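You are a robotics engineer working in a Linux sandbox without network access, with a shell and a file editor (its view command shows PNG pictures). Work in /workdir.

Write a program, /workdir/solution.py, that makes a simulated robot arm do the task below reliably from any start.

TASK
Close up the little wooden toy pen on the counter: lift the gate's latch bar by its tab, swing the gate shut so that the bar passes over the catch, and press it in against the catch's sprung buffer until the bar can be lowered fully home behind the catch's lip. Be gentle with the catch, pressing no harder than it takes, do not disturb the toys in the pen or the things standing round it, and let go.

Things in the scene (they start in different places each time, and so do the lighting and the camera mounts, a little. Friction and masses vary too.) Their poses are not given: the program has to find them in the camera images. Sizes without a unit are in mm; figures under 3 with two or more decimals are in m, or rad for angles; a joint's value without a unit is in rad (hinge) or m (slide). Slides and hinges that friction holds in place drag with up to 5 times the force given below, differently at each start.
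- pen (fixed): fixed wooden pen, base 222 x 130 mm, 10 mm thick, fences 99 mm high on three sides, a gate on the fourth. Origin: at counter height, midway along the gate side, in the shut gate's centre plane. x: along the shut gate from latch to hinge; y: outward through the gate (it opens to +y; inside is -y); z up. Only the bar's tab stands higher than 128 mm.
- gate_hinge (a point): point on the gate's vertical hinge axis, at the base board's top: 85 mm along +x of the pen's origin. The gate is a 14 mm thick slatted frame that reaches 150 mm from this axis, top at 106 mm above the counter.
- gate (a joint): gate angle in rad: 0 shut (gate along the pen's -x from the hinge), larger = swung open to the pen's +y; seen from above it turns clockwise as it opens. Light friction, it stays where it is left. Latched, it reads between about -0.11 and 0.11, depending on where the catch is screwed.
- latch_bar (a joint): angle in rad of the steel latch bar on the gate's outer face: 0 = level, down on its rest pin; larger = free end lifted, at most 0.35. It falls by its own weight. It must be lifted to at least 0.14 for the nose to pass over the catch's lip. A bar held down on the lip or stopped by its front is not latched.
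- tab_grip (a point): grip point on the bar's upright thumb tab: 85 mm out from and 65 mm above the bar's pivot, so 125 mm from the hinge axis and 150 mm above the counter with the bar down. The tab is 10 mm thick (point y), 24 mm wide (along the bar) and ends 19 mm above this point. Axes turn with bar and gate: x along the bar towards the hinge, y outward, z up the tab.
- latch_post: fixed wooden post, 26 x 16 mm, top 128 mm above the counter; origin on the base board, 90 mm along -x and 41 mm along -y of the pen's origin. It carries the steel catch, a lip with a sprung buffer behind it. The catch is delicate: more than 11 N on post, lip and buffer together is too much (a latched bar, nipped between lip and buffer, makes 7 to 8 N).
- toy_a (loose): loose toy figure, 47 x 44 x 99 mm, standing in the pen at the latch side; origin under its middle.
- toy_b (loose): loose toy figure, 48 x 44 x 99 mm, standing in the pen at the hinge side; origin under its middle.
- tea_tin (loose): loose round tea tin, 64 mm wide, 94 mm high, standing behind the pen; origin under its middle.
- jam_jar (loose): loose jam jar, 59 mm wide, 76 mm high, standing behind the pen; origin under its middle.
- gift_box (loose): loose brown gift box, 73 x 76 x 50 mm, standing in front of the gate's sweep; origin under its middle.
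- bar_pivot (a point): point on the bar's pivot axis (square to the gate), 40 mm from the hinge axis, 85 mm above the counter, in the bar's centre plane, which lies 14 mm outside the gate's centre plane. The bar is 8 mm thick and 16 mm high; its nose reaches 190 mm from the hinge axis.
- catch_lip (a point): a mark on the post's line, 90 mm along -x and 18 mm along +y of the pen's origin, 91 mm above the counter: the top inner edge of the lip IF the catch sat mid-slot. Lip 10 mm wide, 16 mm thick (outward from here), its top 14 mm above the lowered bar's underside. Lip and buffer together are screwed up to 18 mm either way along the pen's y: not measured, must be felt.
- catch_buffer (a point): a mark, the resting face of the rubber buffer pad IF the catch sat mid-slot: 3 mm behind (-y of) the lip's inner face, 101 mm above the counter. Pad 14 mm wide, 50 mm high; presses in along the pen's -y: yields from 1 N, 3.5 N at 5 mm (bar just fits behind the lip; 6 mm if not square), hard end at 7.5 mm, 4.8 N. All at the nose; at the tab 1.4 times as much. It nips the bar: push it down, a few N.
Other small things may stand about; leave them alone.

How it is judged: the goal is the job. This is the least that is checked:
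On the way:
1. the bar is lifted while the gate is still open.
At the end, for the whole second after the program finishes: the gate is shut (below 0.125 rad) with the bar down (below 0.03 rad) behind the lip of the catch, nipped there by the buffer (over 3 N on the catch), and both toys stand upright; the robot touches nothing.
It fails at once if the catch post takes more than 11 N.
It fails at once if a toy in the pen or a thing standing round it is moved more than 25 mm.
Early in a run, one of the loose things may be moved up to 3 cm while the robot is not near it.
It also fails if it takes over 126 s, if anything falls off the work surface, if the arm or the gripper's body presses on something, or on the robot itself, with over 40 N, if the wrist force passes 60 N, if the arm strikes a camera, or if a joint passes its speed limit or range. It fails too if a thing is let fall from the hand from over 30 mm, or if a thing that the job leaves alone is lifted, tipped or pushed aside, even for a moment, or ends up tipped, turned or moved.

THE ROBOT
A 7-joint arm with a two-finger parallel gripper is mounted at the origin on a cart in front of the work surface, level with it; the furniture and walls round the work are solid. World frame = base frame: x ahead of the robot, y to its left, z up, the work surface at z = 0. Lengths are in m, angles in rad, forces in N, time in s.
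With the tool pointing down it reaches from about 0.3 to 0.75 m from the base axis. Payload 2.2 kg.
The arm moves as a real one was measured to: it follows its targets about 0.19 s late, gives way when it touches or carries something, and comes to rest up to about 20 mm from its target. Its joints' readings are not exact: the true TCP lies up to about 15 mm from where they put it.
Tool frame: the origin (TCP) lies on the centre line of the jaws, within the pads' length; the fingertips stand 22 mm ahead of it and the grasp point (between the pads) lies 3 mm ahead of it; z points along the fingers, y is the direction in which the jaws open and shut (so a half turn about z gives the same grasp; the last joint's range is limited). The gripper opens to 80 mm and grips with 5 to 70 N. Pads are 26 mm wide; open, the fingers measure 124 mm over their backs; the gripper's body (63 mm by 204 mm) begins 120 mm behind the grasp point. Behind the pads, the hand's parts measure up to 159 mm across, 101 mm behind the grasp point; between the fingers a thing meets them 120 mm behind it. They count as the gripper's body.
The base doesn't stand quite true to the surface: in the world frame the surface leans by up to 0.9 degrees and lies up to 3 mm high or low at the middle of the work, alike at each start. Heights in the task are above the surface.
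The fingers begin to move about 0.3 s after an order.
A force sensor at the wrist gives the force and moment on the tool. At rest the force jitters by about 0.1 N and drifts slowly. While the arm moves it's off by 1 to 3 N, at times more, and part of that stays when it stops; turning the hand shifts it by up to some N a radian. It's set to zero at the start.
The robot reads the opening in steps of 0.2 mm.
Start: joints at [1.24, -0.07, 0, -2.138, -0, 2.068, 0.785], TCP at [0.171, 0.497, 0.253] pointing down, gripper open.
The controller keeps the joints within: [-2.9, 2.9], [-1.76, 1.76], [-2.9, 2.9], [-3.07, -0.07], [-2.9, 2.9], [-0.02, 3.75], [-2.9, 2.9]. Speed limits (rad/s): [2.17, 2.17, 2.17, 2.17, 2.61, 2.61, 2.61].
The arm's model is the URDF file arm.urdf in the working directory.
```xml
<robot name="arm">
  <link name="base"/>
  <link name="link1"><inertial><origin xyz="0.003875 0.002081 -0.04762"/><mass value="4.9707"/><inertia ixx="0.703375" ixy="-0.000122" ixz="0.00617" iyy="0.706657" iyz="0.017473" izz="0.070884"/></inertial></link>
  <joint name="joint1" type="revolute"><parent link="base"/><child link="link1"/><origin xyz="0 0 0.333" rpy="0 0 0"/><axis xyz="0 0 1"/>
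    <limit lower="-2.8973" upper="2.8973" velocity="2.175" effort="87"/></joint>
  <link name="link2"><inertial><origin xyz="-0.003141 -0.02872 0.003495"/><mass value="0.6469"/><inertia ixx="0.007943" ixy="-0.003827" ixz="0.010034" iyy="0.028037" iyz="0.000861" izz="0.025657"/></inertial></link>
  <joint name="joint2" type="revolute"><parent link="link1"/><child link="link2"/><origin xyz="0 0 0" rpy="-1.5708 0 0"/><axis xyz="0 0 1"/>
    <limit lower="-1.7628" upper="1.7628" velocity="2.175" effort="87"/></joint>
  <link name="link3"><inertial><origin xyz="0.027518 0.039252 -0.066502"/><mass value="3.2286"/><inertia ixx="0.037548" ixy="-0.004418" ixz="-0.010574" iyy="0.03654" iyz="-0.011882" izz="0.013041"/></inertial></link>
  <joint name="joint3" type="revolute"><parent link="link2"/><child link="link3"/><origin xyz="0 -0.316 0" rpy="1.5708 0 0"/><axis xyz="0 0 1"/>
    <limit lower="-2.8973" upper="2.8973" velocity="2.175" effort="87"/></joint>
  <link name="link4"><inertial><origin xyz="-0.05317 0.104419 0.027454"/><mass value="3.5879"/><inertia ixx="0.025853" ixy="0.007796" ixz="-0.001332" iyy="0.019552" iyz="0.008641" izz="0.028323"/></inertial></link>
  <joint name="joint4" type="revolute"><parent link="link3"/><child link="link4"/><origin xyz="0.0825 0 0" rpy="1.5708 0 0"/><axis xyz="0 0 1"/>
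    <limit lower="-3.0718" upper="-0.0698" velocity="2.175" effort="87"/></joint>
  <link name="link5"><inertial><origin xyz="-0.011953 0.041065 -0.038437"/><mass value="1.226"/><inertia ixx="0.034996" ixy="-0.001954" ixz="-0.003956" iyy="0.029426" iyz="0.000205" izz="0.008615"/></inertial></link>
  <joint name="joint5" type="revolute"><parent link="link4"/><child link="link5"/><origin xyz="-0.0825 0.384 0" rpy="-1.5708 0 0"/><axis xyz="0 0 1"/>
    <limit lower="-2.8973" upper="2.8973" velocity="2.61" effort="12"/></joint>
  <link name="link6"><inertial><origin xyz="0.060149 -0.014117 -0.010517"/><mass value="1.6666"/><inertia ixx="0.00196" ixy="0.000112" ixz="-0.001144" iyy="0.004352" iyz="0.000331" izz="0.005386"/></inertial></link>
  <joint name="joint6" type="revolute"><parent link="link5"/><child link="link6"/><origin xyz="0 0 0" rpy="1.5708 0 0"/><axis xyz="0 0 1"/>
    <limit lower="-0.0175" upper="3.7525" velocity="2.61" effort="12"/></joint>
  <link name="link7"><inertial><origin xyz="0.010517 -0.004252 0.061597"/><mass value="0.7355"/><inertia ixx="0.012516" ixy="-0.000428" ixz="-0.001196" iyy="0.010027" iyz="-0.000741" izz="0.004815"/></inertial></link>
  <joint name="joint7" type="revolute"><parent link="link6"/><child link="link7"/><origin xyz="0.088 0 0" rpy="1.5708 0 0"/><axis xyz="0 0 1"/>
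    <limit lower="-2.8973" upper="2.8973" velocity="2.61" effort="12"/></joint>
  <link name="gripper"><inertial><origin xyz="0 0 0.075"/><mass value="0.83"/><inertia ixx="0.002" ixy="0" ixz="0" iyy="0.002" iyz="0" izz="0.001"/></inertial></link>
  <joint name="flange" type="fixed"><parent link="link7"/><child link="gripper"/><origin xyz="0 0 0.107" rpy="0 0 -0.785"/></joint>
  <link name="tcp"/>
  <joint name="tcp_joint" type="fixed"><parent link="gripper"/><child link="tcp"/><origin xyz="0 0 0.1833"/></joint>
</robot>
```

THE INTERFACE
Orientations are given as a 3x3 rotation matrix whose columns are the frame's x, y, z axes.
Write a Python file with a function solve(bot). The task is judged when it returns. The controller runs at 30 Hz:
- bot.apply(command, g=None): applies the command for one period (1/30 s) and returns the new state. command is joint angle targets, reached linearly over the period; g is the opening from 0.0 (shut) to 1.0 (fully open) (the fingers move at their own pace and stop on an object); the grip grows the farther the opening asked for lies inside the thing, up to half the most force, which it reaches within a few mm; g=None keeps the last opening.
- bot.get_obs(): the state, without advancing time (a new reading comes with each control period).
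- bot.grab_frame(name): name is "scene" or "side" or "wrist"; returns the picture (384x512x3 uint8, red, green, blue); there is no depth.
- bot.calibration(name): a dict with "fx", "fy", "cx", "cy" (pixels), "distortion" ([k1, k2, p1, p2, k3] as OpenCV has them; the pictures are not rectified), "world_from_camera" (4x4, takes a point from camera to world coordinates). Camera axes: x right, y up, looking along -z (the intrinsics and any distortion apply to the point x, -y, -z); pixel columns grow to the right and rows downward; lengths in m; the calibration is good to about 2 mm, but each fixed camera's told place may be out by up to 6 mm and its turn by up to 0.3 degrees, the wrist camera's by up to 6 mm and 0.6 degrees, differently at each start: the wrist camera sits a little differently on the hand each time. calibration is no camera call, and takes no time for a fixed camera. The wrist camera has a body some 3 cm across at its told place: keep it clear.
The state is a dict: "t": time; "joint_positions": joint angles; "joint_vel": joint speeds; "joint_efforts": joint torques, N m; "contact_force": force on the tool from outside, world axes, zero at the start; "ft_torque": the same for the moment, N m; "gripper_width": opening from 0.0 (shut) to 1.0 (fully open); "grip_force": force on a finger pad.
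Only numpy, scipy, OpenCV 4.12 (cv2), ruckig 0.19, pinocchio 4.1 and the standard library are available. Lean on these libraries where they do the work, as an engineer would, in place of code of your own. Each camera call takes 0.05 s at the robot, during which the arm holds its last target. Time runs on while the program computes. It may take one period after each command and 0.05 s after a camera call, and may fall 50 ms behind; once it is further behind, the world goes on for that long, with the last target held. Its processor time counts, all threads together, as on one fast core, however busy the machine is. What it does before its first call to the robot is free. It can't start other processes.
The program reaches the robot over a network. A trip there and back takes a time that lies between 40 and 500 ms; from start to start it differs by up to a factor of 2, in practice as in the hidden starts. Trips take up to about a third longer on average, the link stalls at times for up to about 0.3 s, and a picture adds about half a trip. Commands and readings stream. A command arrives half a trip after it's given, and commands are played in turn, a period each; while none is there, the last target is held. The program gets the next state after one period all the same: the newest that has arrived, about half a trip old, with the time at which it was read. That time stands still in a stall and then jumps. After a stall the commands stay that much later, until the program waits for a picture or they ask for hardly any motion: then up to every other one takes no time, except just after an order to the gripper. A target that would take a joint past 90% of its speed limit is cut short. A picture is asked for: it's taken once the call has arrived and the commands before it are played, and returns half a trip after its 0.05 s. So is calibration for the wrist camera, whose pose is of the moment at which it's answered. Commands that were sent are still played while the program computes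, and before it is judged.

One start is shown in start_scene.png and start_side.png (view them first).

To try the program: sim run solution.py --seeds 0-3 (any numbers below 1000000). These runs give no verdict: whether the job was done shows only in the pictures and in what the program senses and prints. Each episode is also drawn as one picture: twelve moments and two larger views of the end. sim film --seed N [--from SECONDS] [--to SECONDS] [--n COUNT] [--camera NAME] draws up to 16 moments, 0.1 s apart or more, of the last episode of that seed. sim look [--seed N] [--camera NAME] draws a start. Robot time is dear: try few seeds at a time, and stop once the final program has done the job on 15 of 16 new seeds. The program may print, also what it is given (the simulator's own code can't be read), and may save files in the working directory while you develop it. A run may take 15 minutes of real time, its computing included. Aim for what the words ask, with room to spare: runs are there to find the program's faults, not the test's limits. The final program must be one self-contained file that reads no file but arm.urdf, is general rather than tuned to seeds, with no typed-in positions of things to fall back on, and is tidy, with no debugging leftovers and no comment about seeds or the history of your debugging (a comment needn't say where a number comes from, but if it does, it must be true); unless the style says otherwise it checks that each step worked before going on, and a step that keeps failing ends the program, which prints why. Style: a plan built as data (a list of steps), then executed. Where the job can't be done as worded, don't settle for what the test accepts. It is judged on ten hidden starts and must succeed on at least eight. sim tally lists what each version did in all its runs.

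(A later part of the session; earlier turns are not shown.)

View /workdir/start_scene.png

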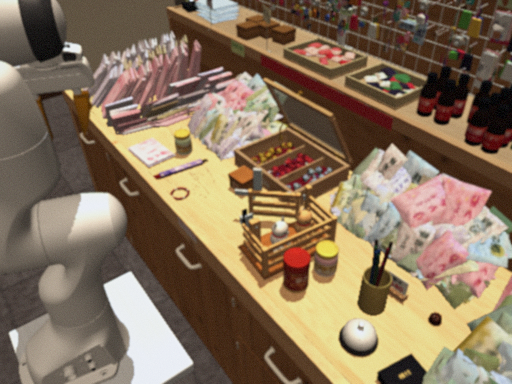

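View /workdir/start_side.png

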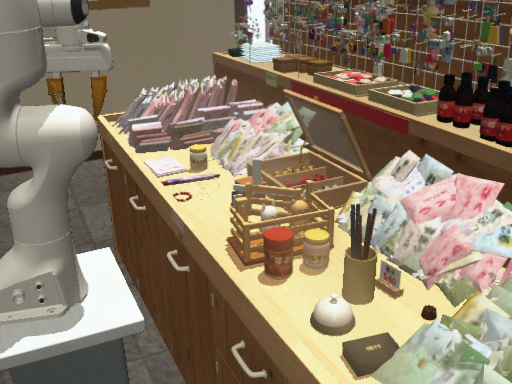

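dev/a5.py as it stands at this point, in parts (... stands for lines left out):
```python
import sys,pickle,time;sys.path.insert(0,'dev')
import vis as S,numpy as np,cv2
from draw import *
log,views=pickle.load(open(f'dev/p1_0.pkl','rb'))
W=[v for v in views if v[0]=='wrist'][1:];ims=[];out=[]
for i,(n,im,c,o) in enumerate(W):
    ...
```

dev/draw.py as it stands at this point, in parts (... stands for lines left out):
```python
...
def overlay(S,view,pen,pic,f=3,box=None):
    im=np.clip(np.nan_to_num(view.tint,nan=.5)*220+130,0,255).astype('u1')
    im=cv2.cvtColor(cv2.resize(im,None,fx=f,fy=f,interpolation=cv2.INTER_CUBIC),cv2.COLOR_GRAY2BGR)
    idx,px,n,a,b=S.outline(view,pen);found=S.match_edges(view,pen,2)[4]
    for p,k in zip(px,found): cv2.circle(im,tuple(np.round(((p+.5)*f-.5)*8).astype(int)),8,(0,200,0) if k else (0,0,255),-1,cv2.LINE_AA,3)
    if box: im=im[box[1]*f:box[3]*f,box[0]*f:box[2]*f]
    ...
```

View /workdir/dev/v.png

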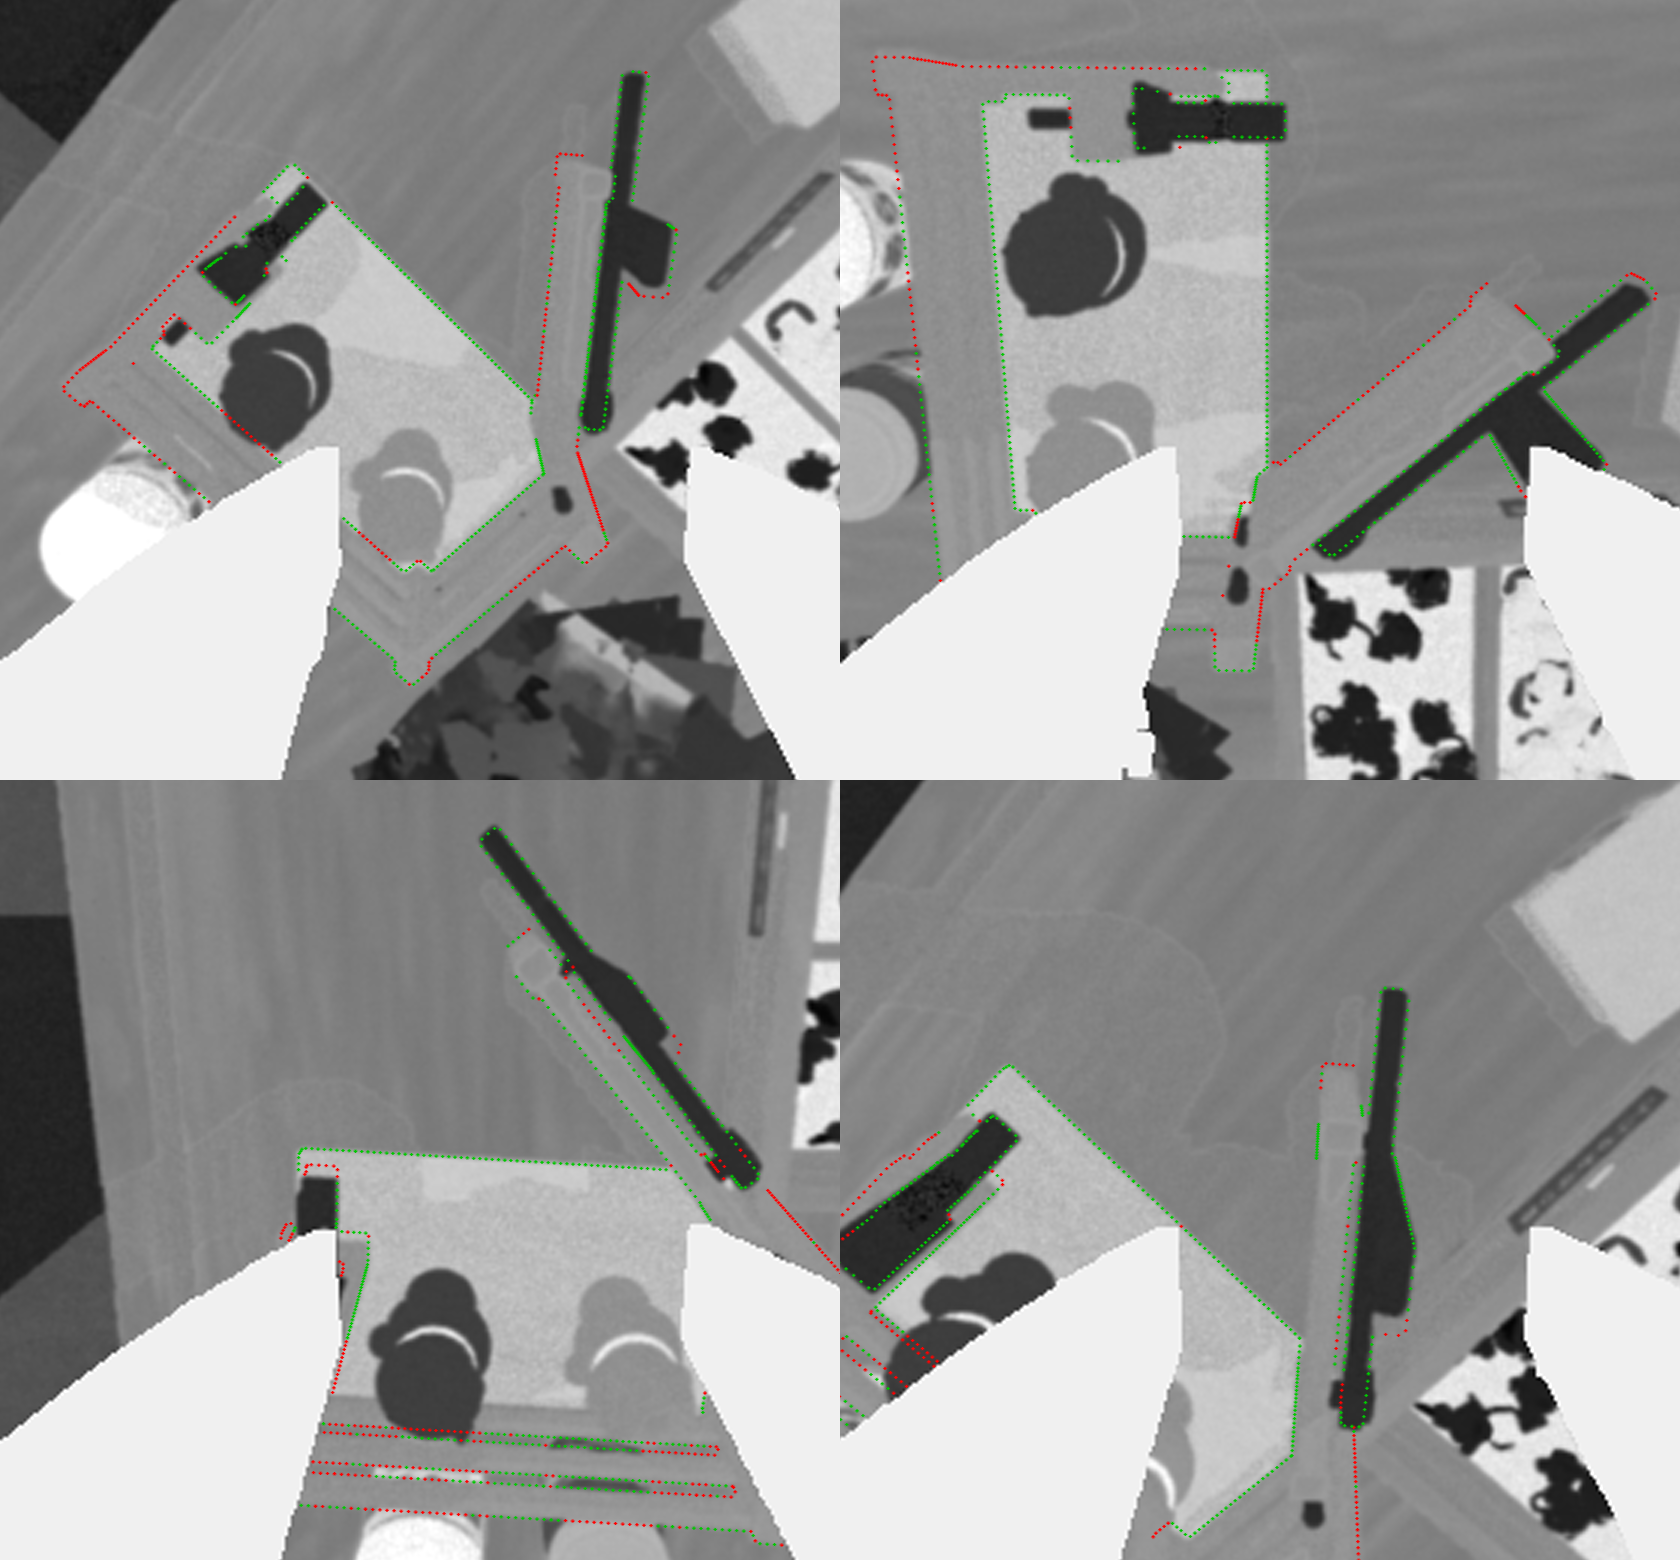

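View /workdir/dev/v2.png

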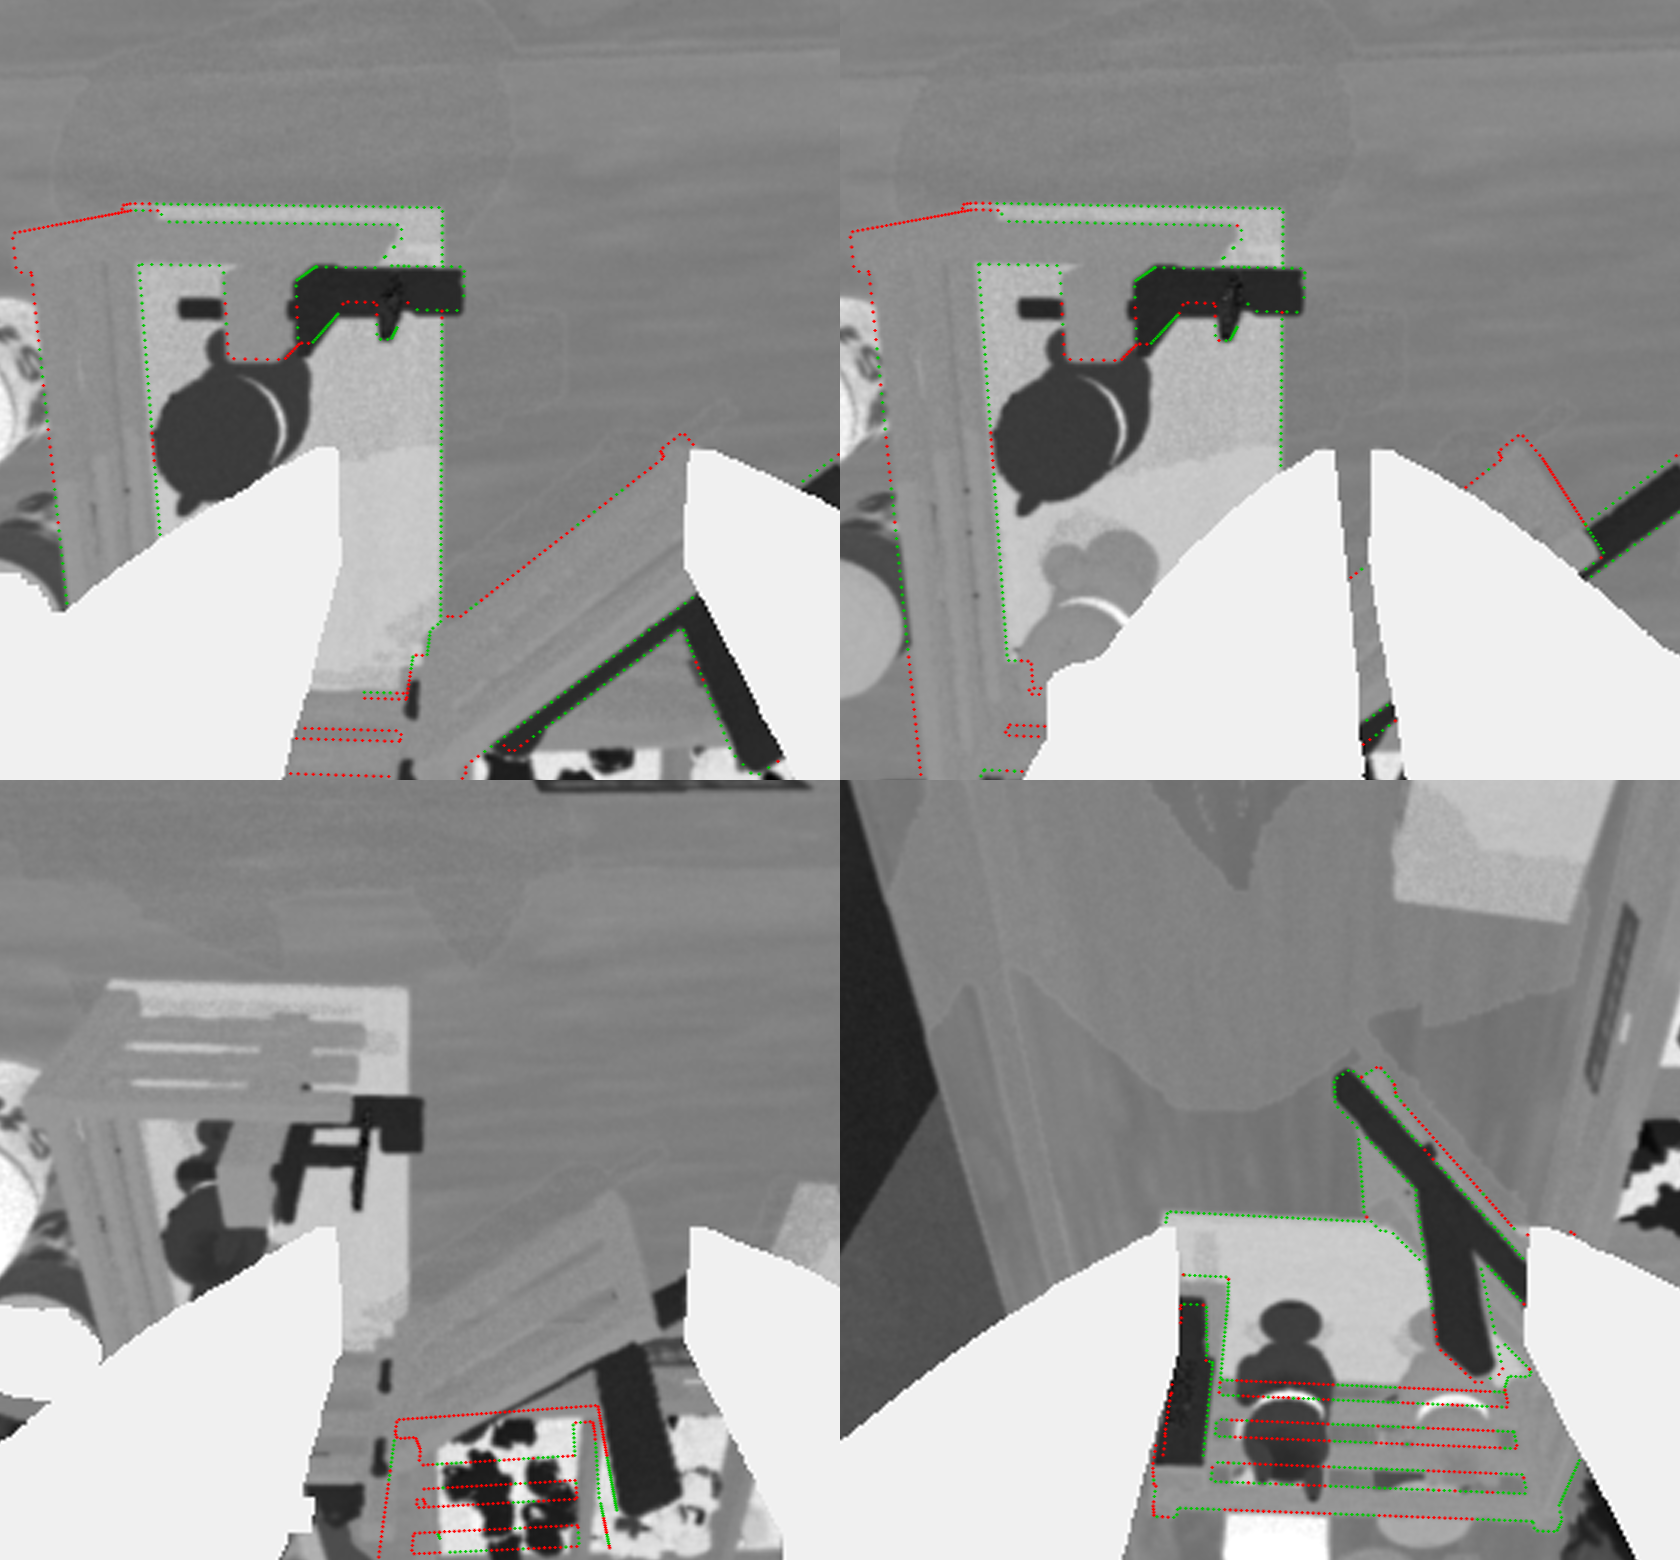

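```bash
cd /workdir; cat > solution.py <<'E'
"""Shut and latch the toy pen's gate.

A box model of the pen is fitted to wrist pictures. That gives the hinge, the tab and the catch
relative to the hand, whatever the error in the joint readings. With the tab held, the hand is
driven in the mechanism's own two angles, gate and bar. The buffer is found by feel, and the gap
between bar and lip is checked by eye before the bar goes down. The steps are listed in PLAN.
"""
from collections import deque
from dataclasses import dataclass, replace

import cv2
import numpy as np
import pinocchio as pin
import ruckig
from scipy.optimize import least_squares
from scipy.spatial.transform import Rotation

cv2.setNumThreads(1)
MM = 1e-3
PERIOD = 1 / 30


class StepFailed(Exception):
    """A step's check did not pass; the message says why."""


def require(condition, why):
    if not condition:
        raise StepFailed(why)


def frame(shift=(0, 0, 0), turn=(0, 0, 0)):
    """4x4 transform from a translation and a rotation vector."""
    T = np.eye(4)
    T[:3, :3] = pin.exp3(np.array(turn, float))
    T[:3, 3] = shift
    return T


def carry(T, points):
    return points @ T[:3, :3].T + T[:3, 3]


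# ---------------------------------------------------------------- the pen's model

HINGE = np.array([85, 0, 0]) * MM           # in the pen's frame
PIVOT = np.array([-40, 14, 85]) * MM        # in the gate's frame
TAB_GRIP = np.array([-85, 0, 65]) * MM      # in the bar's frame
CATCH_RADIUS = 175 * MM                     # from the hinge axis
CATCH_LEVER = 135 * MM                      # from the bar's pivot
BUFFER_TRAVEL = 7.5 * MM

# Tint is log(red / blue), taken relative to the counter's: shadows hardly change it.
COUNTER, WOOD, BOARD, STEEL = 0.0, 0.1, 0.35, -0.37

# Boxes: body, tint, and x, y, z extents in mm in that body's frame.
RAILS = [(31, 43), (59, 71), (87, 99)]
BOXES = [
    ("pen", BOARD, (-111, 111), (-125, 5), (0, 10)),
    ("pen", WOOD, (-109, -97), (-121, -109), (10, 103)),
    ("pen", WOOD, (97, 109), (-121, -109), (10, 103)),
    ("pen", WOOD, (-103, -77), (-49, -33), (10, 128)),
    ("pen", WOOD, (91, 105), (-7, 7), (10, 128)),
    *[("pen", WOOD, (-106.5, -99.5), (-109, -9), z) for z in RAILS],
    *[("pen", WOOD, (99.5, 106.5), (-109, -7), z) for z in RAILS],
    *[("pen", WOOD, (-97, 97), (-118.5, -111.5), z) for z in RAILS],
    ("catch", STEEL, (-95, -85), (18, 34), (73, 91)),
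    ("catch", STEEL, (-96, -84), (-10, 34), (69, 73)),
    ("catch", STEEL, (-99, -81), (-12, -8), (69, 124)),
    ("buffer", STEEL, (-97, -83), (11, 15), (76, 126)),
    ("gate", WOOD, (-150, -138), (-7, 7), (16, 106)),
    ("gate", WOOD, (-20, -8), (-7, 7), (16, 106)),
    *[("gate", WOOD, (-138, -20), (-5, 5), z) for z in [(20, 32), (44, 56), (68, 80), (92, 104)]],
    ("bar", STEEL, (-150, 8), (-4, 4), (-8, 8)),
    ("bar", STEEL, (-97, -73), (-5, 5), (8, 84)),
]


@dataclass(frozen=True)
class Pen:
    """Where the pen is and how its moving parts stand."""
    pose: np.ndarray
    gate: float
    bar: float = 0.0
    catch: float = 0.0      # the catch's shift from mid-slot, along the pen's y

    def bar_face(self, offset, radius):
        """The pen's y at which a face of the bar crosses the catch."""
        return (offset + radius * np.sin(self.gate)) / np.cos(self.gate)

    def gap(self):
        """From the bar's outer face to the lip's inner face; negative until the bar is past it."""
        return 18 * MM + self.catch - max(self.bar_face(18 * MM, CATCH_RADIUS + d * MM) for d in (-5, 5))

    def squeeze(self):
        """How far the bar presses the buffer in; negative while it is clear of it."""
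        return 15 * MM + self.catch - min(self.bar_face(10 * MM, CATCH_RADIUS + d * MM) for d in (-7, 7))

    def bodies(self):
        gate = self.pose @ frame(HINGE, (0, 0, -self.gate))
        return {"pen": self.pose,
                "catch": self.pose @ frame((0, self.catch, 0)),
                "buffer": self.pose @ frame((0, self.catch - max(self.squeeze(), 0), 0)),
                "gate": gate,
                "bar": gate @ frame(PIVOT, (0, self.bar, 0))}

    def place(self, body_names, points):
        """World positions of points that are given in their bodies' frames."""
        world = np.empty_like(points)
        for name, T in self.bodies().items():
            world[body_names == name] = carry(T, points[body_names == name])
        return world

    def nudged(self, step):
        """The pen after a step of [shift (3), turn (3), gate, bar, catch]."""
        return Pen(self.pose @ frame(step[:3], step[3:6]),
                   self.gate + step[6], self.bar + step[7], self.catch + step[8])


def edge_samples():
    """Points along every box's edges: box number, point, and the normals of the two faces."""
    rows = []
    for n, (_, tint, *extent) in enumerate(BOXES):
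        extent = np.array(extent) * MM
        spacing = (1.5 if tint == STEEL else 3) * MM
        for a in range(3):
            b, c = (a + 1) % 3, (a + 2) % 3
            count = max(2, round(np.ptp(extent[a]) / spacing))
            for i, j, k in np.ndindex(2, 2, count):
                point = np.empty(3)
                point[[a, b, c]] = np.interp(k + 0.5, (0, count), extent[a]), extent[b, i], extent[c, j]
                rows.append((n, point, np.eye(3)[b] * (2 * i - 1), np.eye(3)[c] * (2 * j - 1)))
    return [np.array(column) for column in zip(*rows)]


EDGE_BOX, EDGE_POINT, EDGE_FACE_A, EDGE_FACE_B = edge_samples()
EDGE_BODY = np.array([box[0] for box in BOXES])[EDGE_BOX]
BOX_TINT = np.array([box[1] for box in BOXES] + [COUNTER])


# ---------------------------------------------------------------- vision

class View:
    """An undistorted wrist picture with its tint image and the camera's pose."""

    def __init__(self, picture, lens, pose):
        self.K = np.array([[lens["fx"], 0, lens["cx"]], [0, lens["fy"], lens["cy"]], [0, 0, 1]])
        self.pose = pose @ np.diag([1, -1, -1, 1])
        self.colour = cv2.undistort(picture.astype(np.float32), self.K, np.asarray(lens["distortion"], float)) + 8
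        red, green, blue = np.log(cv2.GaussianBlur(self.colour, (0, 0), 0.6)).transpose(2, 0, 1)
        tint, yellowness = red - blue, green - blue
        counter = (tint > 0.2) & (tint < 0.75) & (yellowness < 0.5) & (red > np.log(100))
        require(counter.any(), "the counter is not in the wrist camera's view")
        self.tint = tint - np.median(tint[counter])
        self.fingers = self.reaching_in(yellowness > np.median(yellowness[counter]) + 0.23)
        self.tint[cv2.dilate(self.fingers.astype(np.uint8), np.ones((5, 5))) > 0] = np.nan

    @staticmethod
    def reaching_in(mask):
        """The mask's regions that come in from the picture's lower edge."""
        _, labels = cv2.connectedComponents(mask.astype(np.uint8), connectivity=4)
        return np.isin(labels, labels[-4]) & mask

    def project(self, points):
        p = ((points - self.pose[:3, 3]) @ self.pose[:3, :3]) @ self.K.T
        return p[..., :2] / np.maximum(p[..., 2:], MM)

    def tint_at(self, pixels):
        return cv2.remap(self.tint, pixels.astype(np.float32), None, cv2.INTER_LINEAR, borderValue=np.nan)

    def colour_at(self, pixels):
        return cv2.remap(self.colour, pixels.astype(np.float32), None, cv2.INTER_LINEAR, borderValue=(8, 8, 8))

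    def box_seen(self, pen, pixels):
        """Number of the model's box that shows at each pixel; -1 for none."""
        rays = np.c_[pixels, np.ones(len(pixels))] @ np.linalg.inv(self.K).T @ self.pose[:3, :3].T
        sight = {name: ((self.pose[:3, 3] - T[:3, 3]) @ T[:3, :3], 1 / (T[:3, :3].T @ rays.T + 1e-12))
                 for name, T in pen.bodies().items()}
        nearest, seen = np.full(len(pixels), np.inf), np.full(len(pixels), -1)
        for n, (body, _, *extent) in enumerate(BOXES):
            eye, per_ray = sight[body]
            low, high = (np.array(extent).T * MM - eye)[:, :, None] * per_ray
            enter, leave = np.minimum(low, high).max(0), np.maximum(low, high).min(0)
            hit = (enter < leave) & (enter < nearest)
            nearest[hit], seen[hit] = enter[hit], n
        return seen


def camera_shift(view, opening):
    """Error in the camera's told place, from where the open fingertips show (view in the tool frame)."""
    corners = np.array([[13 * MM, side * opening / 2, 22 * MM] for side in (-1, 1)])
    expected = view.project(corners)
    seen = []
    for (u, v), inward in zip(expected.round().astype(int), np.sign(expected[::-1, 0] - expected[:, 0])):
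        rows, columns = np.nonzero(view.fingers[v - 20:v + 30, u - 20:u + 20])
        require(len(rows) > 50, "a fingertip does not show in the wrist picture")
        inner_face = inward * (inward * columns[rows < rows.min() + 8]).max()
        seen.append((u - 20 + inner_face + 0.5 * inward, v - 20 + rows.min() - 0.5))
    shift = least_squares(lambda s: np.r_[(view.project(corners - s) - seen).ravel(), s / (4 * MM)], np.zeros(3)).x
    require(np.linalg.norm(shift) < 14 * MM, "the fingertips are not where they should be in the wrist picture")
    return shift


def likeness(seen, tint):
    """How well each seen tint agrees with a material's, 0 to 1; hidden places count a little."""
    return np.nan_to_num(np.exp(-0.5 * ((seen - tint) / (0.2 if tint == STEEL else 0.1)) ** 2), nan=0.3)


def search_pen(view, centre, reach, cell=3 * MM, turns=120):
    """Coarse search over the hinge's place, the heading and the gate angle, by voting on level planes."""
    def patch(tint, height, x, y, step=12):
        return [(tint, height, px, py) for px in range(x[0], x[1] + 1, step) for py in range(y[0], y[1] + 1, step)]

    # Tint, height, and x and y from the hinge axis, in mm.
    pen_marks = (patch(BOARD, 10, (-150, -30), (-12, 0)) + patch(COUNTER, 10, (-160, -60), (11, 11), 8)
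                 + patch(COUNTER, 10, (-205, -205), (-100, 0)) + patch(WOOD, 99, (-188, 18), (-115, -115))
                 + patch(WOOD, 99, (-188, -188), (-110, -14)) + patch(STEEL, 90, (-175, -175), (-8, 16), 2))
    gate_marks = (patch(STEEL, 93, (-186, -40), (14, 14), 4) + patch(WOOD, 104, (-146, -20), (0, 0))
                  + patch(COUNTER, 93, (-186, -160), (0, 0), 6) + patch(COUNTER, 93, (-186, -150), (28, 28), 6)
                  + patch(COUNTER, 93, (-200, -200), (10, 18), 4))
    margin, size = round(0.25 / cell), 2 * round(reach / cell) + 1
    axis = (np.arange(size + 2 * margin) - size // 2 - margin) * cell
    gx, gy = np.meshgrid(centre[0] + axis, centre[1] + axis, indexing="ij")
    maps = {(tint, z): likeness(view.tint_at(view.project(np.dstack([gx, gy, np.full_like(gx, z * MM)]))), tint)
            for tint, z in {mark[:2] for mark in pen_marks + gate_marks}}

    def votes(marks):
        total = np.zeros((turns, size, size), np.float32)
        places = np.array([x + 1j * y for *_, x, y in marks]) * MM / cell
        for k in range(turns):
            turned = np.round(places * np.exp(2j * np.pi * k / turns)) + margin * (1 + 1j)
            for mark, i, j in zip(marks, turned.real.astype(int), turned.imag.astype(int)):
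                total[k] += maps[mark[:2]][i:i + size, j:j + size]
        return total

    gate_votes, openings = votes(gate_marks), np.arange(turns // 3)
    best_gate = np.zeros_like(gate_votes)
    for opening in openings:
        np.maximum(best_gate, np.roll(gate_votes, opening, 0), out=best_gate)
    k, i, j = np.unravel_index((votes(pen_marks) + best_gate).argmax(), best_gate.shape)
    hinge = frame((gx[i + margin, 0], gy[0, j + margin], 0), (0, 0, 2 * np.pi * k / turns))
    return Pen(hinge @ frame(-HINGE), gate=2 * np.pi * gate_votes[k - openings, i, j].argmax() / turns)


def search_catch(view, pen):
    """Coarse search along the slot for the place where the lip's steel ends; the bar must be clear of it."""
    shifts = np.arange(-21, 21.1, 0.5) * MM

    def steel(ys):
        points = np.array([[(-90 * MM, y * MM + shift, 88 * MM) for y in ys] for shift in shifts])
        return likeness(view.tint_at(view.project(carry(pen.pose, points))), STEEL).mean(1)

    return replace(pen, catch=shifts[(steel(range(20, 34)) - steel(range(35, 42))).argmax()])


def outline(view, pen):
    """The model's visible edge points between unlike tints, with image normals and both tints."""
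    world = pen.place(EDGE_BODY, EDGE_POINT)
    face_a, face_b = (pen.place(EDGE_BODY, EDGE_POINT + n) - world for n in (EDGE_FACE_A, EDGE_FACE_B))
    sight, pixels = world - view.pose[:3, 3], view.project(world)
    rim = np.flatnonzero(((sight * face_a).sum(1) * (sight * face_b).sum(1) < 0)
                         & np.isfinite(view.tint_at(pixels[None])[0]))
    world, face_a, face_b, pixels = world[rim], face_a[rim], face_b[rim], pixels[rim]
    along = view.project(world + MM * np.cross(face_a, face_b)) - pixels
    outward = view.project(world + MM * (face_a + face_b)) - pixels
    length = np.linalg.norm(along, axis=1)
    normals = along[:, ::-1] * (1, -1) / length[:, None]
    normals *= np.sign((normals * outward).sum(1))[:, None]
    inner, deeper, outer, farther = (view.box_seen(pen, pixels + d * normals) for d in (-0.3, -2, 0.3, 2))
    keep = ((inner == EDGE_BOX[rim]) & (np.abs(BOX_TINT[inner] - BOX_TINT[outer]) > 0.2) & (length > 0.25)
            & (BOX_TINT[inner] == BOX_TINT[deeper]) & (BOX_TINT[outer] == BOX_TINT[farther]))
    require(keep.sum() > 30, "the pen is not in the wrist camera's view")
    return rim[keep], pixels[keep], normals[keep], BOX_TINT[inner[keep]], BOX_TINT[outer[keep]]


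def match_edges(view, pen, reach):
    """For each outline point, the place within reach pixels where the picture steps between its tints."""
    index, pixels, normals, inner, outer = outline(view, pen)
    offsets = np.arange(-reach - 2, reach + 2.1, 0.5)
    profile = view.tint_at(pixels[:, None] + offsets[:, None] * normals[:, None])
    steepness = (profile[:, 6:-2] - profile[:, 2:-6]) / (outer - inner)[:, None]
    plausible = (np.abs(profile[:, :-8] - inner[:, None]) < 0.2) & (np.abs(profile[:, 8:] - outer[:, None]) < 0.25)
    score = np.nan_to_num(np.minimum(steepness, 1.5) * plausible) * np.exp(-0.3 * (offsets[4:-4] / reach) ** 2)
    pixels = pixels + offsets[4:-4][score.argmax(1), None] * normals

    # A tint step leans to its darker side. The share of the outer colour in each pixel does not.
    across = np.linspace(-2.5, 2.5, 11)
    red, _, blue = view.colour_at(pixels[:, None] + across[:, None] * normals[:, None]).transpose(2, 0, 1)
    excess = red - blue * (red / blue)[:, :2].mean(1, keepdims=True)
    share = np.clip(excess / (excess[:, -2:].mean(1, keepdims=True) + 1e-6), -0.2, 1.2)
    shift = np.clip(across[-1] - np.trapezoid(share, across), -1.5, 1.5)
    return index, pixels + shift[:, None] * normals, normals, score.max(1) > 0.35


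def fit_pen(view, guess, spread, reaches):
    """Refine a guess against the picture's edges; spread says how far each value may be out.

    Returns the pen and, for each body, the share of its outline that the picture bears out.
    """
    step = np.zeros(9)
    for reach in reaches:
        index, seen, normals, found = match_edges(view, guess.nudged(step * spread), reach)
        names, points = EDGE_BODY[index], EDGE_POINT[index]

        def misses(x):
            return ((view.project(guess.nudged(x * spread).place(names, points)) - seen) * normals).sum(1)

        step = least_squares(lambda x: np.r_[found * misses(x), 0.7 * x], step,
                             loss="cauchy", f_scale=0.2 * reach, max_nfev=6).x
    good = found & (np.abs(misses(step)) < 1.2)
    support = {name: good[names == name].sum() / max((names == name).sum(), 10) for name in ("pen", "bar", "catch")}
    return guess.nudged(step * spread), support


# ---------------------------------------------------------------- the arm

FULL_OPENING = 80 * MM
POINTING_DOWN = frame(turn=(0, np.pi, 0))   # wrist camera on the tool's -x side of the parent frame


class Arm:
    """Kinematics, motion and sensing. The soft arm stops short, so targets carry a learnt joint offset."""

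    def __init__(self, bot):
        self.model = pin.buildModelFromUrdf("arm.urdf")
        self.data = self.model.createData()
        self.tcp = self.model.getFrameId("tcp")
        self.bot = bot
        self.states = deque([bot.get_obs()], maxlen=6)
        self.goal = self.joints()
        self.offset = np.zeros(7)
        self.command = self.goal.copy()
        self.lens = bot.calibration("wrist")
        self.mount = np.linalg.inv(self.pose()) @ self.lens["world_from_camera"]

    def latest(self, key):
        return self.states[-1][key]

    def average(self, key):
        return np.mean([state[key] for state in self.states], axis=0)

    def joints(self):
        return np.array(self.latest("joint_positions"))

    def pose(self, q=None):
        pin.framesForwardKinematics(self.model, self.data, self.joints() if q is None else q)
        return self.data.oMf[self.tcp].homogeneous.copy()

    def inverse(self, target):
        """Joint angles for a tool pose, near the present goal and with the elbow kept upright."""
        q = self.goal.copy()
        for _ in range(60):
            T = self.pose(q)
            error = np.r_[target[:3, 3] - T[:3, 3], pin.log3(target[:3, :3] @ T[:3, :3].T), -q[2]]
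            if np.abs(error).max() < 1e-5:
                break
            J = pin.computeFrameJacobian(self.model, self.data, q, self.tcp, pin.LOCAL_WORLD_ALIGNED)
            step = np.linalg.lstsq(np.vstack([J, np.eye(7)[2]]), error, rcond=1e-4)[0]
            q += step * min(1, 0.3 / np.abs(step).max())
        within = (q > self.model.lowerPositionLimit + 0.05) & (q < self.model.upperPositionLimit - 0.05)
        require(np.abs(error).max() < 1e-4 and within.all(), f"cannot reach {target[:3, 3].round(3)}")
        return q

    def send(self, command, opening=None):
        self.command = command
        self.states.append(self.bot.apply(command, None if opening is None else opening / FULL_OPENING))

    def follow(self, target):
        """One period of a path that the caller keeps smooth."""
        self.goal = self.inverse(target)
        self.send(self.goal + self.offset)

    def hold(self, seconds, opening=None):
        for _ in range(round(seconds / PERIOD)):
            self.send(self.command, opening)

    def settle(self):
        """Wait until the commands sent have been played and the arm stands still."""
        self.bot.calibration("wrist")       # answered only after the commands before it
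        self.hold(0.2)
        for _ in range(60):
            first, last = self.states[0], self.states[-1]
            elapsed = last["t"] - first["t"]
            if elapsed > 0.1 and np.abs(last["joint_positions"] - first["joint_positions"]).max() < 0.006 * elapsed:
                return
            self.hold(PERIOD)

    def glide(self, speed):
        """Jerk-limited straight line in joint space to the goal."""
        request, path = ruckig.InputParameter(7), ruckig.Trajectory(7)
        request.current_position, request.target_position = self.command, self.goal + self.offset
        request.max_velocity, request.max_acceleration, request.max_jerk = ([k * speed] * 7 for k in (1, 2, 8))
        request.synchronization = ruckig.Synchronization.Phase
        ruckig.Ruckig(7).calculate(request, path)
        for t in np.arange(PERIOD, path.duration + PERIOD, PERIOD):
            self.send(np.array(path.at_time(min(t, path.duration))[0]))
            require(np.linalg.norm(self.average("contact_force")) < 25, "the hand has run into something")

    def move(self, target, speed=1.0, tolerance=None):
        """Move through free space; given a tolerance, correct the offset until the tool is within it."""
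        self.goal = self.inverse(target)
        for _ in range(5):
            self.glide(speed)
            self.settle()
            miss = np.linalg.inv(target) @ self.pose()
            if tolerance is None or np.linalg.norm(np.r_[miss[:3, 3], 0.1 * pin.log3(miss[:3, :3])]) < tolerance:
                return
            self.offset = np.clip(self.offset + 0.9 * (self.goal - self.joints()), -0.1, 0.1)
        raise StepFailed("the arm does not come to rest at its target")

    def look(self):
        """A wrist view; the arm must be at rest."""
        picture = self.bot.grab_frame("wrist")
        self.hold(PERIOD)
        return View(picture, self.lens, self.pose() @ self.mount)


# ---------------------------------------------------------------- the held tab

class Hold:
    """The hand on the tab, driven in the gate's and the bar's angles."""

    def __init__(self, arm, pen):
        self.arm, self.pen = arm, pen
        self.grip = np.linalg.inv(pen.bodies()["bar"]) @ arm.pose()
        self.aim = np.array([pen.gate, pen.bar])
        self.aim_pen = pen
        self.rest_wrench = self.wrench()
        arm.goal = arm.inverse(arm.pose())
        arm.offset = arm.command - arm.goal

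    def tool(self, pen, gate, bar):
        return replace(pen, gate=gate, bar=bar).bodies()["bar"] @ self.grip

    def axes(self):
        """Point and direction of the gate's and the bar's axis, each in the sense of its angle."""
        bodies = self.pen.bodies()
        return (bodies["gate"][:3, 3], -bodies["gate"][:3, 2]), (bodies["bar"][:3, 3], bodies["bar"][:3, 1])

    def sense(self):
        """Update the two angles from the tool's position."""
        tcp = self.arm.pose()[:3, 3]
        for _ in range(2):
            here = self.tool(self.pen, self.pen.gate, self.pen.bar)[:3, 3]
            J = np.column_stack([np.cross(axis, here - point) for point, axis in self.axes()])
            gate, bar = np.linalg.lstsq(J, tcp - here, rcond=None)[0]
            self.pen = replace(self.pen, gate=self.pen.gate + gate, bar=self.pen.bar + bar)

    def wrench(self):
        return np.array([self.arm.average("contact_force"), self.arm.average("ft_torque")])

    def loads(self):
        """What the hand presses with, inward and downward, as forces at the catch."""
        force, moment = self.wrench() - self.rest_wrench
        sensor = carry(self.arm.pose(), SENSOR)
        torques = [axis @ (moment + np.cross(sensor - point, force)) for point, axis in self.axes()]
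        return np.array(torques) / (CATCH_RADIUS, CATCH_LEVER)

    def drive(self, rates, done, timeout):
        """Turn the two angles at rates() until done()."""
        for _ in range(round(timeout / PERIOD)):
            self.sense()
            if done():
                return
            self.aim += np.array(rates()) * PERIOD
            self.arm.follow(self.tool(self.aim_pen, *self.aim))
            require(self.arm.latest("gripper_width") * FULL_OPENING > 5 * MM, "the tab has slipped out")
        raise StepFailed(f"stuck with the gate at {self.pen.gate:.3f} and the bar at {self.pen.bar:.3f} rad")

    def rest(self):
        self.arm.settle()
        self.sense()


SENSOR = np.array([0, 0, 0.0])


def approach(error, gain, top):
    return np.clip(gain * error, -top, top)


# ---------------------------------------------------------------- the steps

# How far each value of a guess may be out: shift (3), turn (3), gate, bar, catch.
SPREAD_SEARCHED = np.array([0.01, 0.01, 0.01, 0.015, 0.015, 0.05, 0.05, 0.001, 0.003])
SPREAD_HELD = np.array([0.004, 0.004, 0.004, 0.01, 0.01, 0.02, 0.02, 0.005, 0.002])


class Job:
    """The steps of the plan, and what they know between them."""

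    def __init__(self, bot):
        self.arm = Arm(bot)
        self.pen = None
        self.hold = None

    def over_tab(self, height):
        return self.pen.bodies()["bar"] @ frame(TAB_GRIP + (0, 0, height + 3 * MM)) @ POINTING_DOWN

    def sight(self, view, guess, spread, reaches, needed):
        pen, support = fit_pen(view, guess, spread, reaches)
        print("   fit", pen.pose[:3, 3].round(4), pin.log3(pen.pose[:3, :3]).round(3), f"gate {pen.gate:.4f} bar {pen.bar:.3f} catch {pen.catch*1e3:.2f} gap {pen.gap()*1e3:.2f}", {k: round(float(v), 2) for k, v in support.items()})  # DEV
        for name in needed:
            require(support[name] > 0.4, f"the {name} does not match the picture")
        return pen

    def sight_held(self, reaches=(4, 2, 2)):
        hold = self.hold
        hold.rest()
        print(f"   felt gate {hold.pen.gate:.4f} bar {hold.pen.bar:.3f} gap {hold.pen.gap()*1e3:.2f} loads {hold.loads().round(2)}")  # DEV
        hold.pen = self.sight(self.arm.look(), hold.pen, SPREAD_HELD, reaches, ("pen", "bar", "catch"))
        hold.grip_seen = np.linalg.inv(hold.pen.bodies()["bar"]) @ self.arm.pose()
        slip = np.linalg.inv(hold.grip_seen) @ hold.grip
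        print("   slip", (slip[:3, 3] * 1e3).round(1), pin.log3(slip[:3, :3]).round(3))  # DEV
        require(np.linalg.norm(slip[:3, 3]) < 8 * MM, "the tab has shifted in the fingers")
        hold.pen = replace(hold.pen, pose=frame(self.arm.pose()[:3, 3] - hold.tool(hold.pen, hold.pen.gate, hold.pen.bar)[:3, 3]) @ hold.pen.pose)

    def measure_camera(self):
        arm = self.arm
        view = View(arm.bot.grab_frame("wrist"), arm.lens, arm.mount)
        shift = camera_shift(view, arm.latest("gripper_width") * FULL_OPENING)
        print("   camera shift", (shift * 1e3).round(1))  # DEV
        arm.mount = frame(shift) @ arm.mount

    def find_pen(self, lookouts):
        for lookout in lookouts:
            self.arm.move(frame(lookout) @ POINTING_DOWN)
            view = self.arm.look()
            try:
                pen = self.sight(view, search_pen(view, lookout, 0.25), SPREAD_SEARCHED, (8, 4), ())
                self.pen = self.sight(view, search_catch(view, pen), SPREAD_SEARCHED, (3, 2), ("pen", "bar"))
                return
            except StepFailed as failure:
                print(f"no pen seen from {lookout}: {failure}")
        raise StepFailed("the pen is nowhere to be seen")

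    def aim_at_tab(self, height):
        self.arm.move(self.over_tab(height), tolerance=8 * MM)
        self.pen = self.sight(self.arm.look(), self.pen, SPREAD_SEARCHED, (12, 8, 4, 2), ("pen", "bar"))

    def take_tab(self):
        arm = self.arm
        arm.hold(PERIOD, opening=50 * MM)
        arm.move(self.over_tab(0), speed=0.3, tolerance=2.5 * MM)
        self.pen = self.sight(arm.look(), self.pen, SPREAD_HELD, (6, 3, 2), ("pen", "bar"))
        arm.move(self.over_tab(0), speed=0.3, tolerance=2.5 * MM)
        arm.hold(1.5, opening=0)
        arm.settle()
        width = arm.latest("gripper_width") * FULL_OPENING
        print("   grip", width, arm.latest("grip_force"))  # DEV
        require(6 * MM < width < 14 * MM and arm.latest("grip_force") > 5, "the tab is not between the fingers")
        self.pen = self.sight(arm.look(), self.pen, SPREAD_HELD, (6, 3, 2), ("pen", "bar"))
        self.hold = Hold(arm, self.pen)

    def lift_bar(self, angle):
        hold = self.hold
        hold.drive(lambda: (0, 0.015 + approach(angle - hold.pen.bar, 1.0, 0.15)),
                   lambda: hold.pen.bar > angle - 0.015, timeout=8)
        hold.rest()
        require(abs(hold.pen.bar - angle) < 0.05, f"the bar stands at {hold.pen.bar:.2f} rad")

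    def swing_gate(self, angle, bar):
        hold = self.hold
        hold.drive(lambda: (approach(angle - hold.pen.gate, 0.8, 0.2) - 0.02, approach(bar - hold.pen.bar, 0.6, 0.03)),
                   lambda: hold.pen.gate < angle + 0.03, timeout=15)
        self.sight_held((8, 4, 2))

    def feel_for_buffer(self, bar, force):
        hold = self.hold

        def rates():
            return -0.014 - approach(max(-hold.pen.squeeze() - 8 * MM, 0) / CATCH_RADIUS, 0.7, 0.08), approach(bar - hold.pen.bar, 0.4, 0.02)

        hold.rest_wrench = hold.wrench()
        hold.drive(rates, lambda: hold.pen.squeeze() > -3 * MM or hold.loads()[0] > 4, timeout=15)
        print("   before zero", hold.loads())  # DEV
        hold.rest_wrench = hold.wrench()
        hold.drive(rates, lambda: hold.loads()[0] > force or hold.pen.squeeze() > 4.5 * MM, timeout=15)
        self.sight_held()

    def press_past_lip(self):
        hold = self.hold
        for _ in range(4):
            short = hold.pen.gap() - 0.4 * (hold.pen.gap() + BUFFER_TRAVEL - hold.pen.squeeze())
            if short > -0.15 * MM:
                return
            target = hold.pen.gate + short / CATCH_RADIUS
            hold.drive(lambda: (-0.008, 0), lambda: hold.pen.gate < target + 0.002 or hold.loads()[0] > 5.5, timeout=8)
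            self.sight_held()
        raise StepFailed("the bar does not get past the lip")

    def lower_bar(self, angle, rate):
        hold = self.hold
        pressing = hold.loads()[0]
        hold.drive(lambda: (approach(hold.loads()[0] - pressing, 0.006, 0.01), -rate),
                   lambda: hold.pen.bar < angle or hold.loads()[1] > 7, timeout=20)
        self.sight_held()

    def let_go(self):
        arm, hold = self.arm, self.hold
        hold.drive(lambda: (0.015 * (hold.loads()[0] > 2.5), 0.03 * (hold.loads()[1] > 4)),
                   lambda: hold.loads()[0] < 2.5 and hold.loads()[1] < 4, timeout=6)
        self.sight_held()
        arm.hold(1.2, opening=50 * MM)
        arm.settle()
        self.pen, self.hold = hold.pen, None
        arm.move(frame((0, 0, 70 * MM)) @ arm.pose(arm.goal), speed=0.3)

    def check_latched(self):
        spread = SPREAD_HELD.copy(); spread[7] = 0.05
        self.pen = self.sight(self.arm.look(), self.pen, spread, (6, 3, 2), ("pen", "bar", "catch"))


@dataclass(frozen=True)
class Step:
    name: str
    action: callable
    settings: dict


BAR_RAISED = 0.22
PLAN = [
    Step("measure the wrist camera's place", Job.measure_camera, {}),
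    Step("find the pen", Job.find_pen, {"lookouts": [(0.6, 0, 0.36), (0.55, 0.2, 0.36), (0.55, -0.2, 0.36)]}),
    Step("aim at the tab", Job.aim_at_tab, {"height": 80 * MM}),
    Step("take the tab", Job.take_tab, {}),
    Step("lift the bar", Job.lift_bar, {"angle": BAR_RAISED}),
    Step("swing the gate up to the catch", Job.swing_gate, {"angle": 0.32, "bar": BAR_RAISED}),
    Step("feel for the buffer", Job.feel_for_buffer, {"bar": BAR_RAISED, "force": 2.5}),
    Step("lower the bar to just over the lip", Job.lower_bar, {"angle": 0.17, "rate": 0.04}),
    Step("press the bar past the lip", Job.press_past_lip, {}),
    Step("lower the bar behind the lip", Job.lower_bar, {"angle": 0.06, "rate": 0.02}),
    Step("lower the bar home", Job.lower_bar, {"angle": -0.03, "rate": 0.03}),
    Step("let go", Job.let_go, {}),
    Step("check the latch", Job.check_latched, {}),
]


def solve(bot):
    job = Job(bot)
    for step in PLAN:
        print(f"{job.arm.latest('t'):5.1f} s  {step.name}")
        try:
            step.action(job, **step.settings)
        except StepFailed as failure:
            print(f"Stopped: could not {step.name}: {failure}.")
            return
E
cat > dev/rec.py <<'E'
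import sys,pickle,os,time
sys.path.insert(0,'/workdir')
import numpy as np
import types
S=types.ModuleType('sol');sys.modules['sol']=S;exec(compile(open('/workdir/solution.py').read(),'solution.py','exec'),S.__dict__)
class Proxy:
    def __init__(s,b):s.b=b;s.log=[];s.pics=[];s.job=None;s.fits=[]
    def apply(s,q,g=None):
        o=s.b.apply(q,g);h=s.job.hold if s.job else None
        s.log.append((np.array(q),o,None if h is None else (h.pen.pose,h.pen.gate,h.pen.bar,h.pen.catch,h.aim.copy(),h.loads(),h.pen.squeeze(),h.pen.gap())));return o
    def get_obs(s):return s.b.get_obs()
    def calibration(s,n):
        c=s.b.calibration(n);s.lens=c;return c
    def grab_frame(s,n):
        im=s.b.grab_frame(n);s.pics.append((n,im,len(s.log)));return im
def solve(bot):
    p=Proxy(bot);init=S.Job.__init__;fit=S.fit_pen
    def i2(self,b):init(self,b);p.job=self
    def f2(view,guess,spread,reaches):
        r=fit(view,guess,spread,reaches);p.fits.append((len(p.pics)-1,view.pose@np.diag([1,-1,-1,1]),vars(guess),spread,reaches,vars(r[0]),r[1]));return r
    S.Job.__init__=i2;S.fit_pen=f2
    try:S.solve(p)
    finally:
        name='/workdir/dev/r_%.2f.pkl'%p.lens['fx'];print('saved',name)
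        pickle.dump(dict(log=p.log,pics=p.pics,fits=p.fits,lens=p.lens),open(name,'wb'))
E
cat > dev/a5.py <<'E'
import sys,pickle,time;sys.path[:0]=['dev','.']
import solution as S,numpy as np,cv2
from p1 import fk
from draw import *
log,views=pickle.load(open(f'dev/p1_0.pkl','rb'))
W=[v for v in views if v[0]=='wrist'];ims=[];out=[]
for n,im,c,o in W[:3]:
    print(S.camera_shift(S.View(im,c,np.linalg.inv(fk(o['joint_positions']))@c['world_from_camera']),.08)*1e3)
for i,(n,im,c,o) in enumerate(W[1:8]):
    v=S.View(im,c,c['world_from_camera']);t=time.process_time()
    p=S.search_pen(v,[.55,0],.25);t1=time.process_time()
    p,q=S.fit_pen(v,p,S.SPREAD_SEARCHED,(8,4));p,q=S.fit_pen(v,S.search_catch(v,p),S.SPREAD_SEARCHED,(3,2))
    print('  ',desc(p),q,t1-t,time.process_time()-t1)
E
sed -i 's/clearance()/gap()/; s/found=S.match_edges(view,pen,2)\[4\]/found=S.match_edges(view,pen,2)[3]/' dev/draw.py
OMP_NUM_THREADS=1 python dev/a5.py
python - <<'E'
import pickle,numpy as np
np.set_printoptions(precision=3,suppress=True)
log,views=pickle.load(open('/workdir/dev/p1_0.pkl','rb'))
for v in views: print(v[3]['contact_force'],v[3]['ft_torque'])
a=np.array([np.r_[o['contact_force'],o['ft_torque'],o['joint_efforts']] for q,o in log if 30<o['t']<34]);print(a.std(0))
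E
```

```text
[ 3.0199744  -1.18357475  1.68220545]
[ 3.31141827 -1.1634146   1.75058955]
[ 2.84970192 -1.44451079  2.90034628]
   pos [544.   64.8   8.3] rot [ 0.016  0.002 -0.029] gate 0.8521 bar -0.022 catch -18.16 clear -233.27 {'pen': np.float64(0.680628272251309), 'bar': np.float64(0.8672985781990521), 'catch': np.float64(0.3684210526315789)} 0.2983837800000001 0.07346193299999992
   pos [544.3  68.5  11.2] rot [ 0.009  0.003 -0.032] gate 0.8331 bar -0.009 catch -17.95 clear -224.77 {'pen': np.float64(0.8578947368421053), 'bar': np.float64(0.694560669456067), 'catch': np.float64(0.5507246376811594)} 0.2447660599999999 0.07026697800000004
   pos [543.   64.8   3.4] rot [ 0.    -0.002 -0.032] gate 0.8467 bar -0.000 catch -15.37 clear -228.09 {'pen': np.float64(0.6157024793388429), 'bar': np.float64(0.8714285714285714), 'catch': np.float64(0.3157894736842105)} 0.23218652100000003 0.06728407799999991
   pos [545.8  63.2   3.6] rot [-0.005  0.012 -0.059] gate 0.8274 bar 0.001 catch 0.45 clear -203.92 {'pen': np.float64(0.5539568345323741), 'bar': np.float64(0.7644787644787645), 'catch': np.float64(0.11009174311926606)} 0.2351921899999998 0.06934211700000015
   pos [545.9  68.1  11. ] rot [ 0.015  0.004 -0.039] gate 0.8363 bar -0.001 catch -17.37 clear -225.56 {'pen': np.float64(0.8392857142857143), 'bar': np.float64(0.8433734939759037), 'catch': np.float64(0.2564102564102564)} 0.2234327679999999 0.0712140360000002
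   pos [544.2  72.7  10.1] rot [ 0.021 -0.01  -0.028] gate 0.8429 bar -0.030 catch -16.72 clear -227.78 {'pen': np.float64(0.6733870967741935), 'bar': np.float64(0.625), 'catch': np.float64(0.5663716814159292)} 0.22296936799999978 0.06960955600000007
   pos [543.7  73.1  15. ] rot [ 0.046 -0.012 -0.024] gate 0.8159 bar -0.000 catch -13.91 clear -213.51 {'pen': np.float64(0.7488789237668162), 'bar': np.float64(0.40229885057471265), 'catch': np.float64(0.6068376068376068)} 0.2355202190000001 0.06457673999999969
[-0.043 -0.034  0.091] [0.006 0.015 0.005]
[-0.045 -0.033  0.075] [-0.     0.006 -0.005]
[ 0.037 -0.077 -0.049] [ 0.006 -0.012 -0.01 ]
[-4.249 -1.388 -0.135] [-0.135  0.082 -0.004]
[-5.325 -4.961  0.45 ] [-0.186  0.008 -0.014]
[-1.79   0.106  0.096] [-0.063 -0.01   0.   ]
[-1.755 -0.59  -1.663] [ 0.668  0.003 -0.002]
[-4.274 -1.291  0.205] [-0.054  0.018 -0.   ]
[-5.167 -4.73   0.233] [-0.166 -0.005 -0.036]
[-5.079 -4.836  0.237] [-0.171 -0.006 -0.027]
[-5.133 -4.77   0.226] [-0.153 -0.023 -0.036]
[-5.177 -4.727  0.235] [-0.157 -0.025 -0.024]
[-4.831 -4.992 -1.229] [-0.183  0.67  -0.085]
[0.135 0.13  0.15  0.009 0.009 0.009 0.024 0.11  0.018 0.007 0.007 0.007
 0.006]
```

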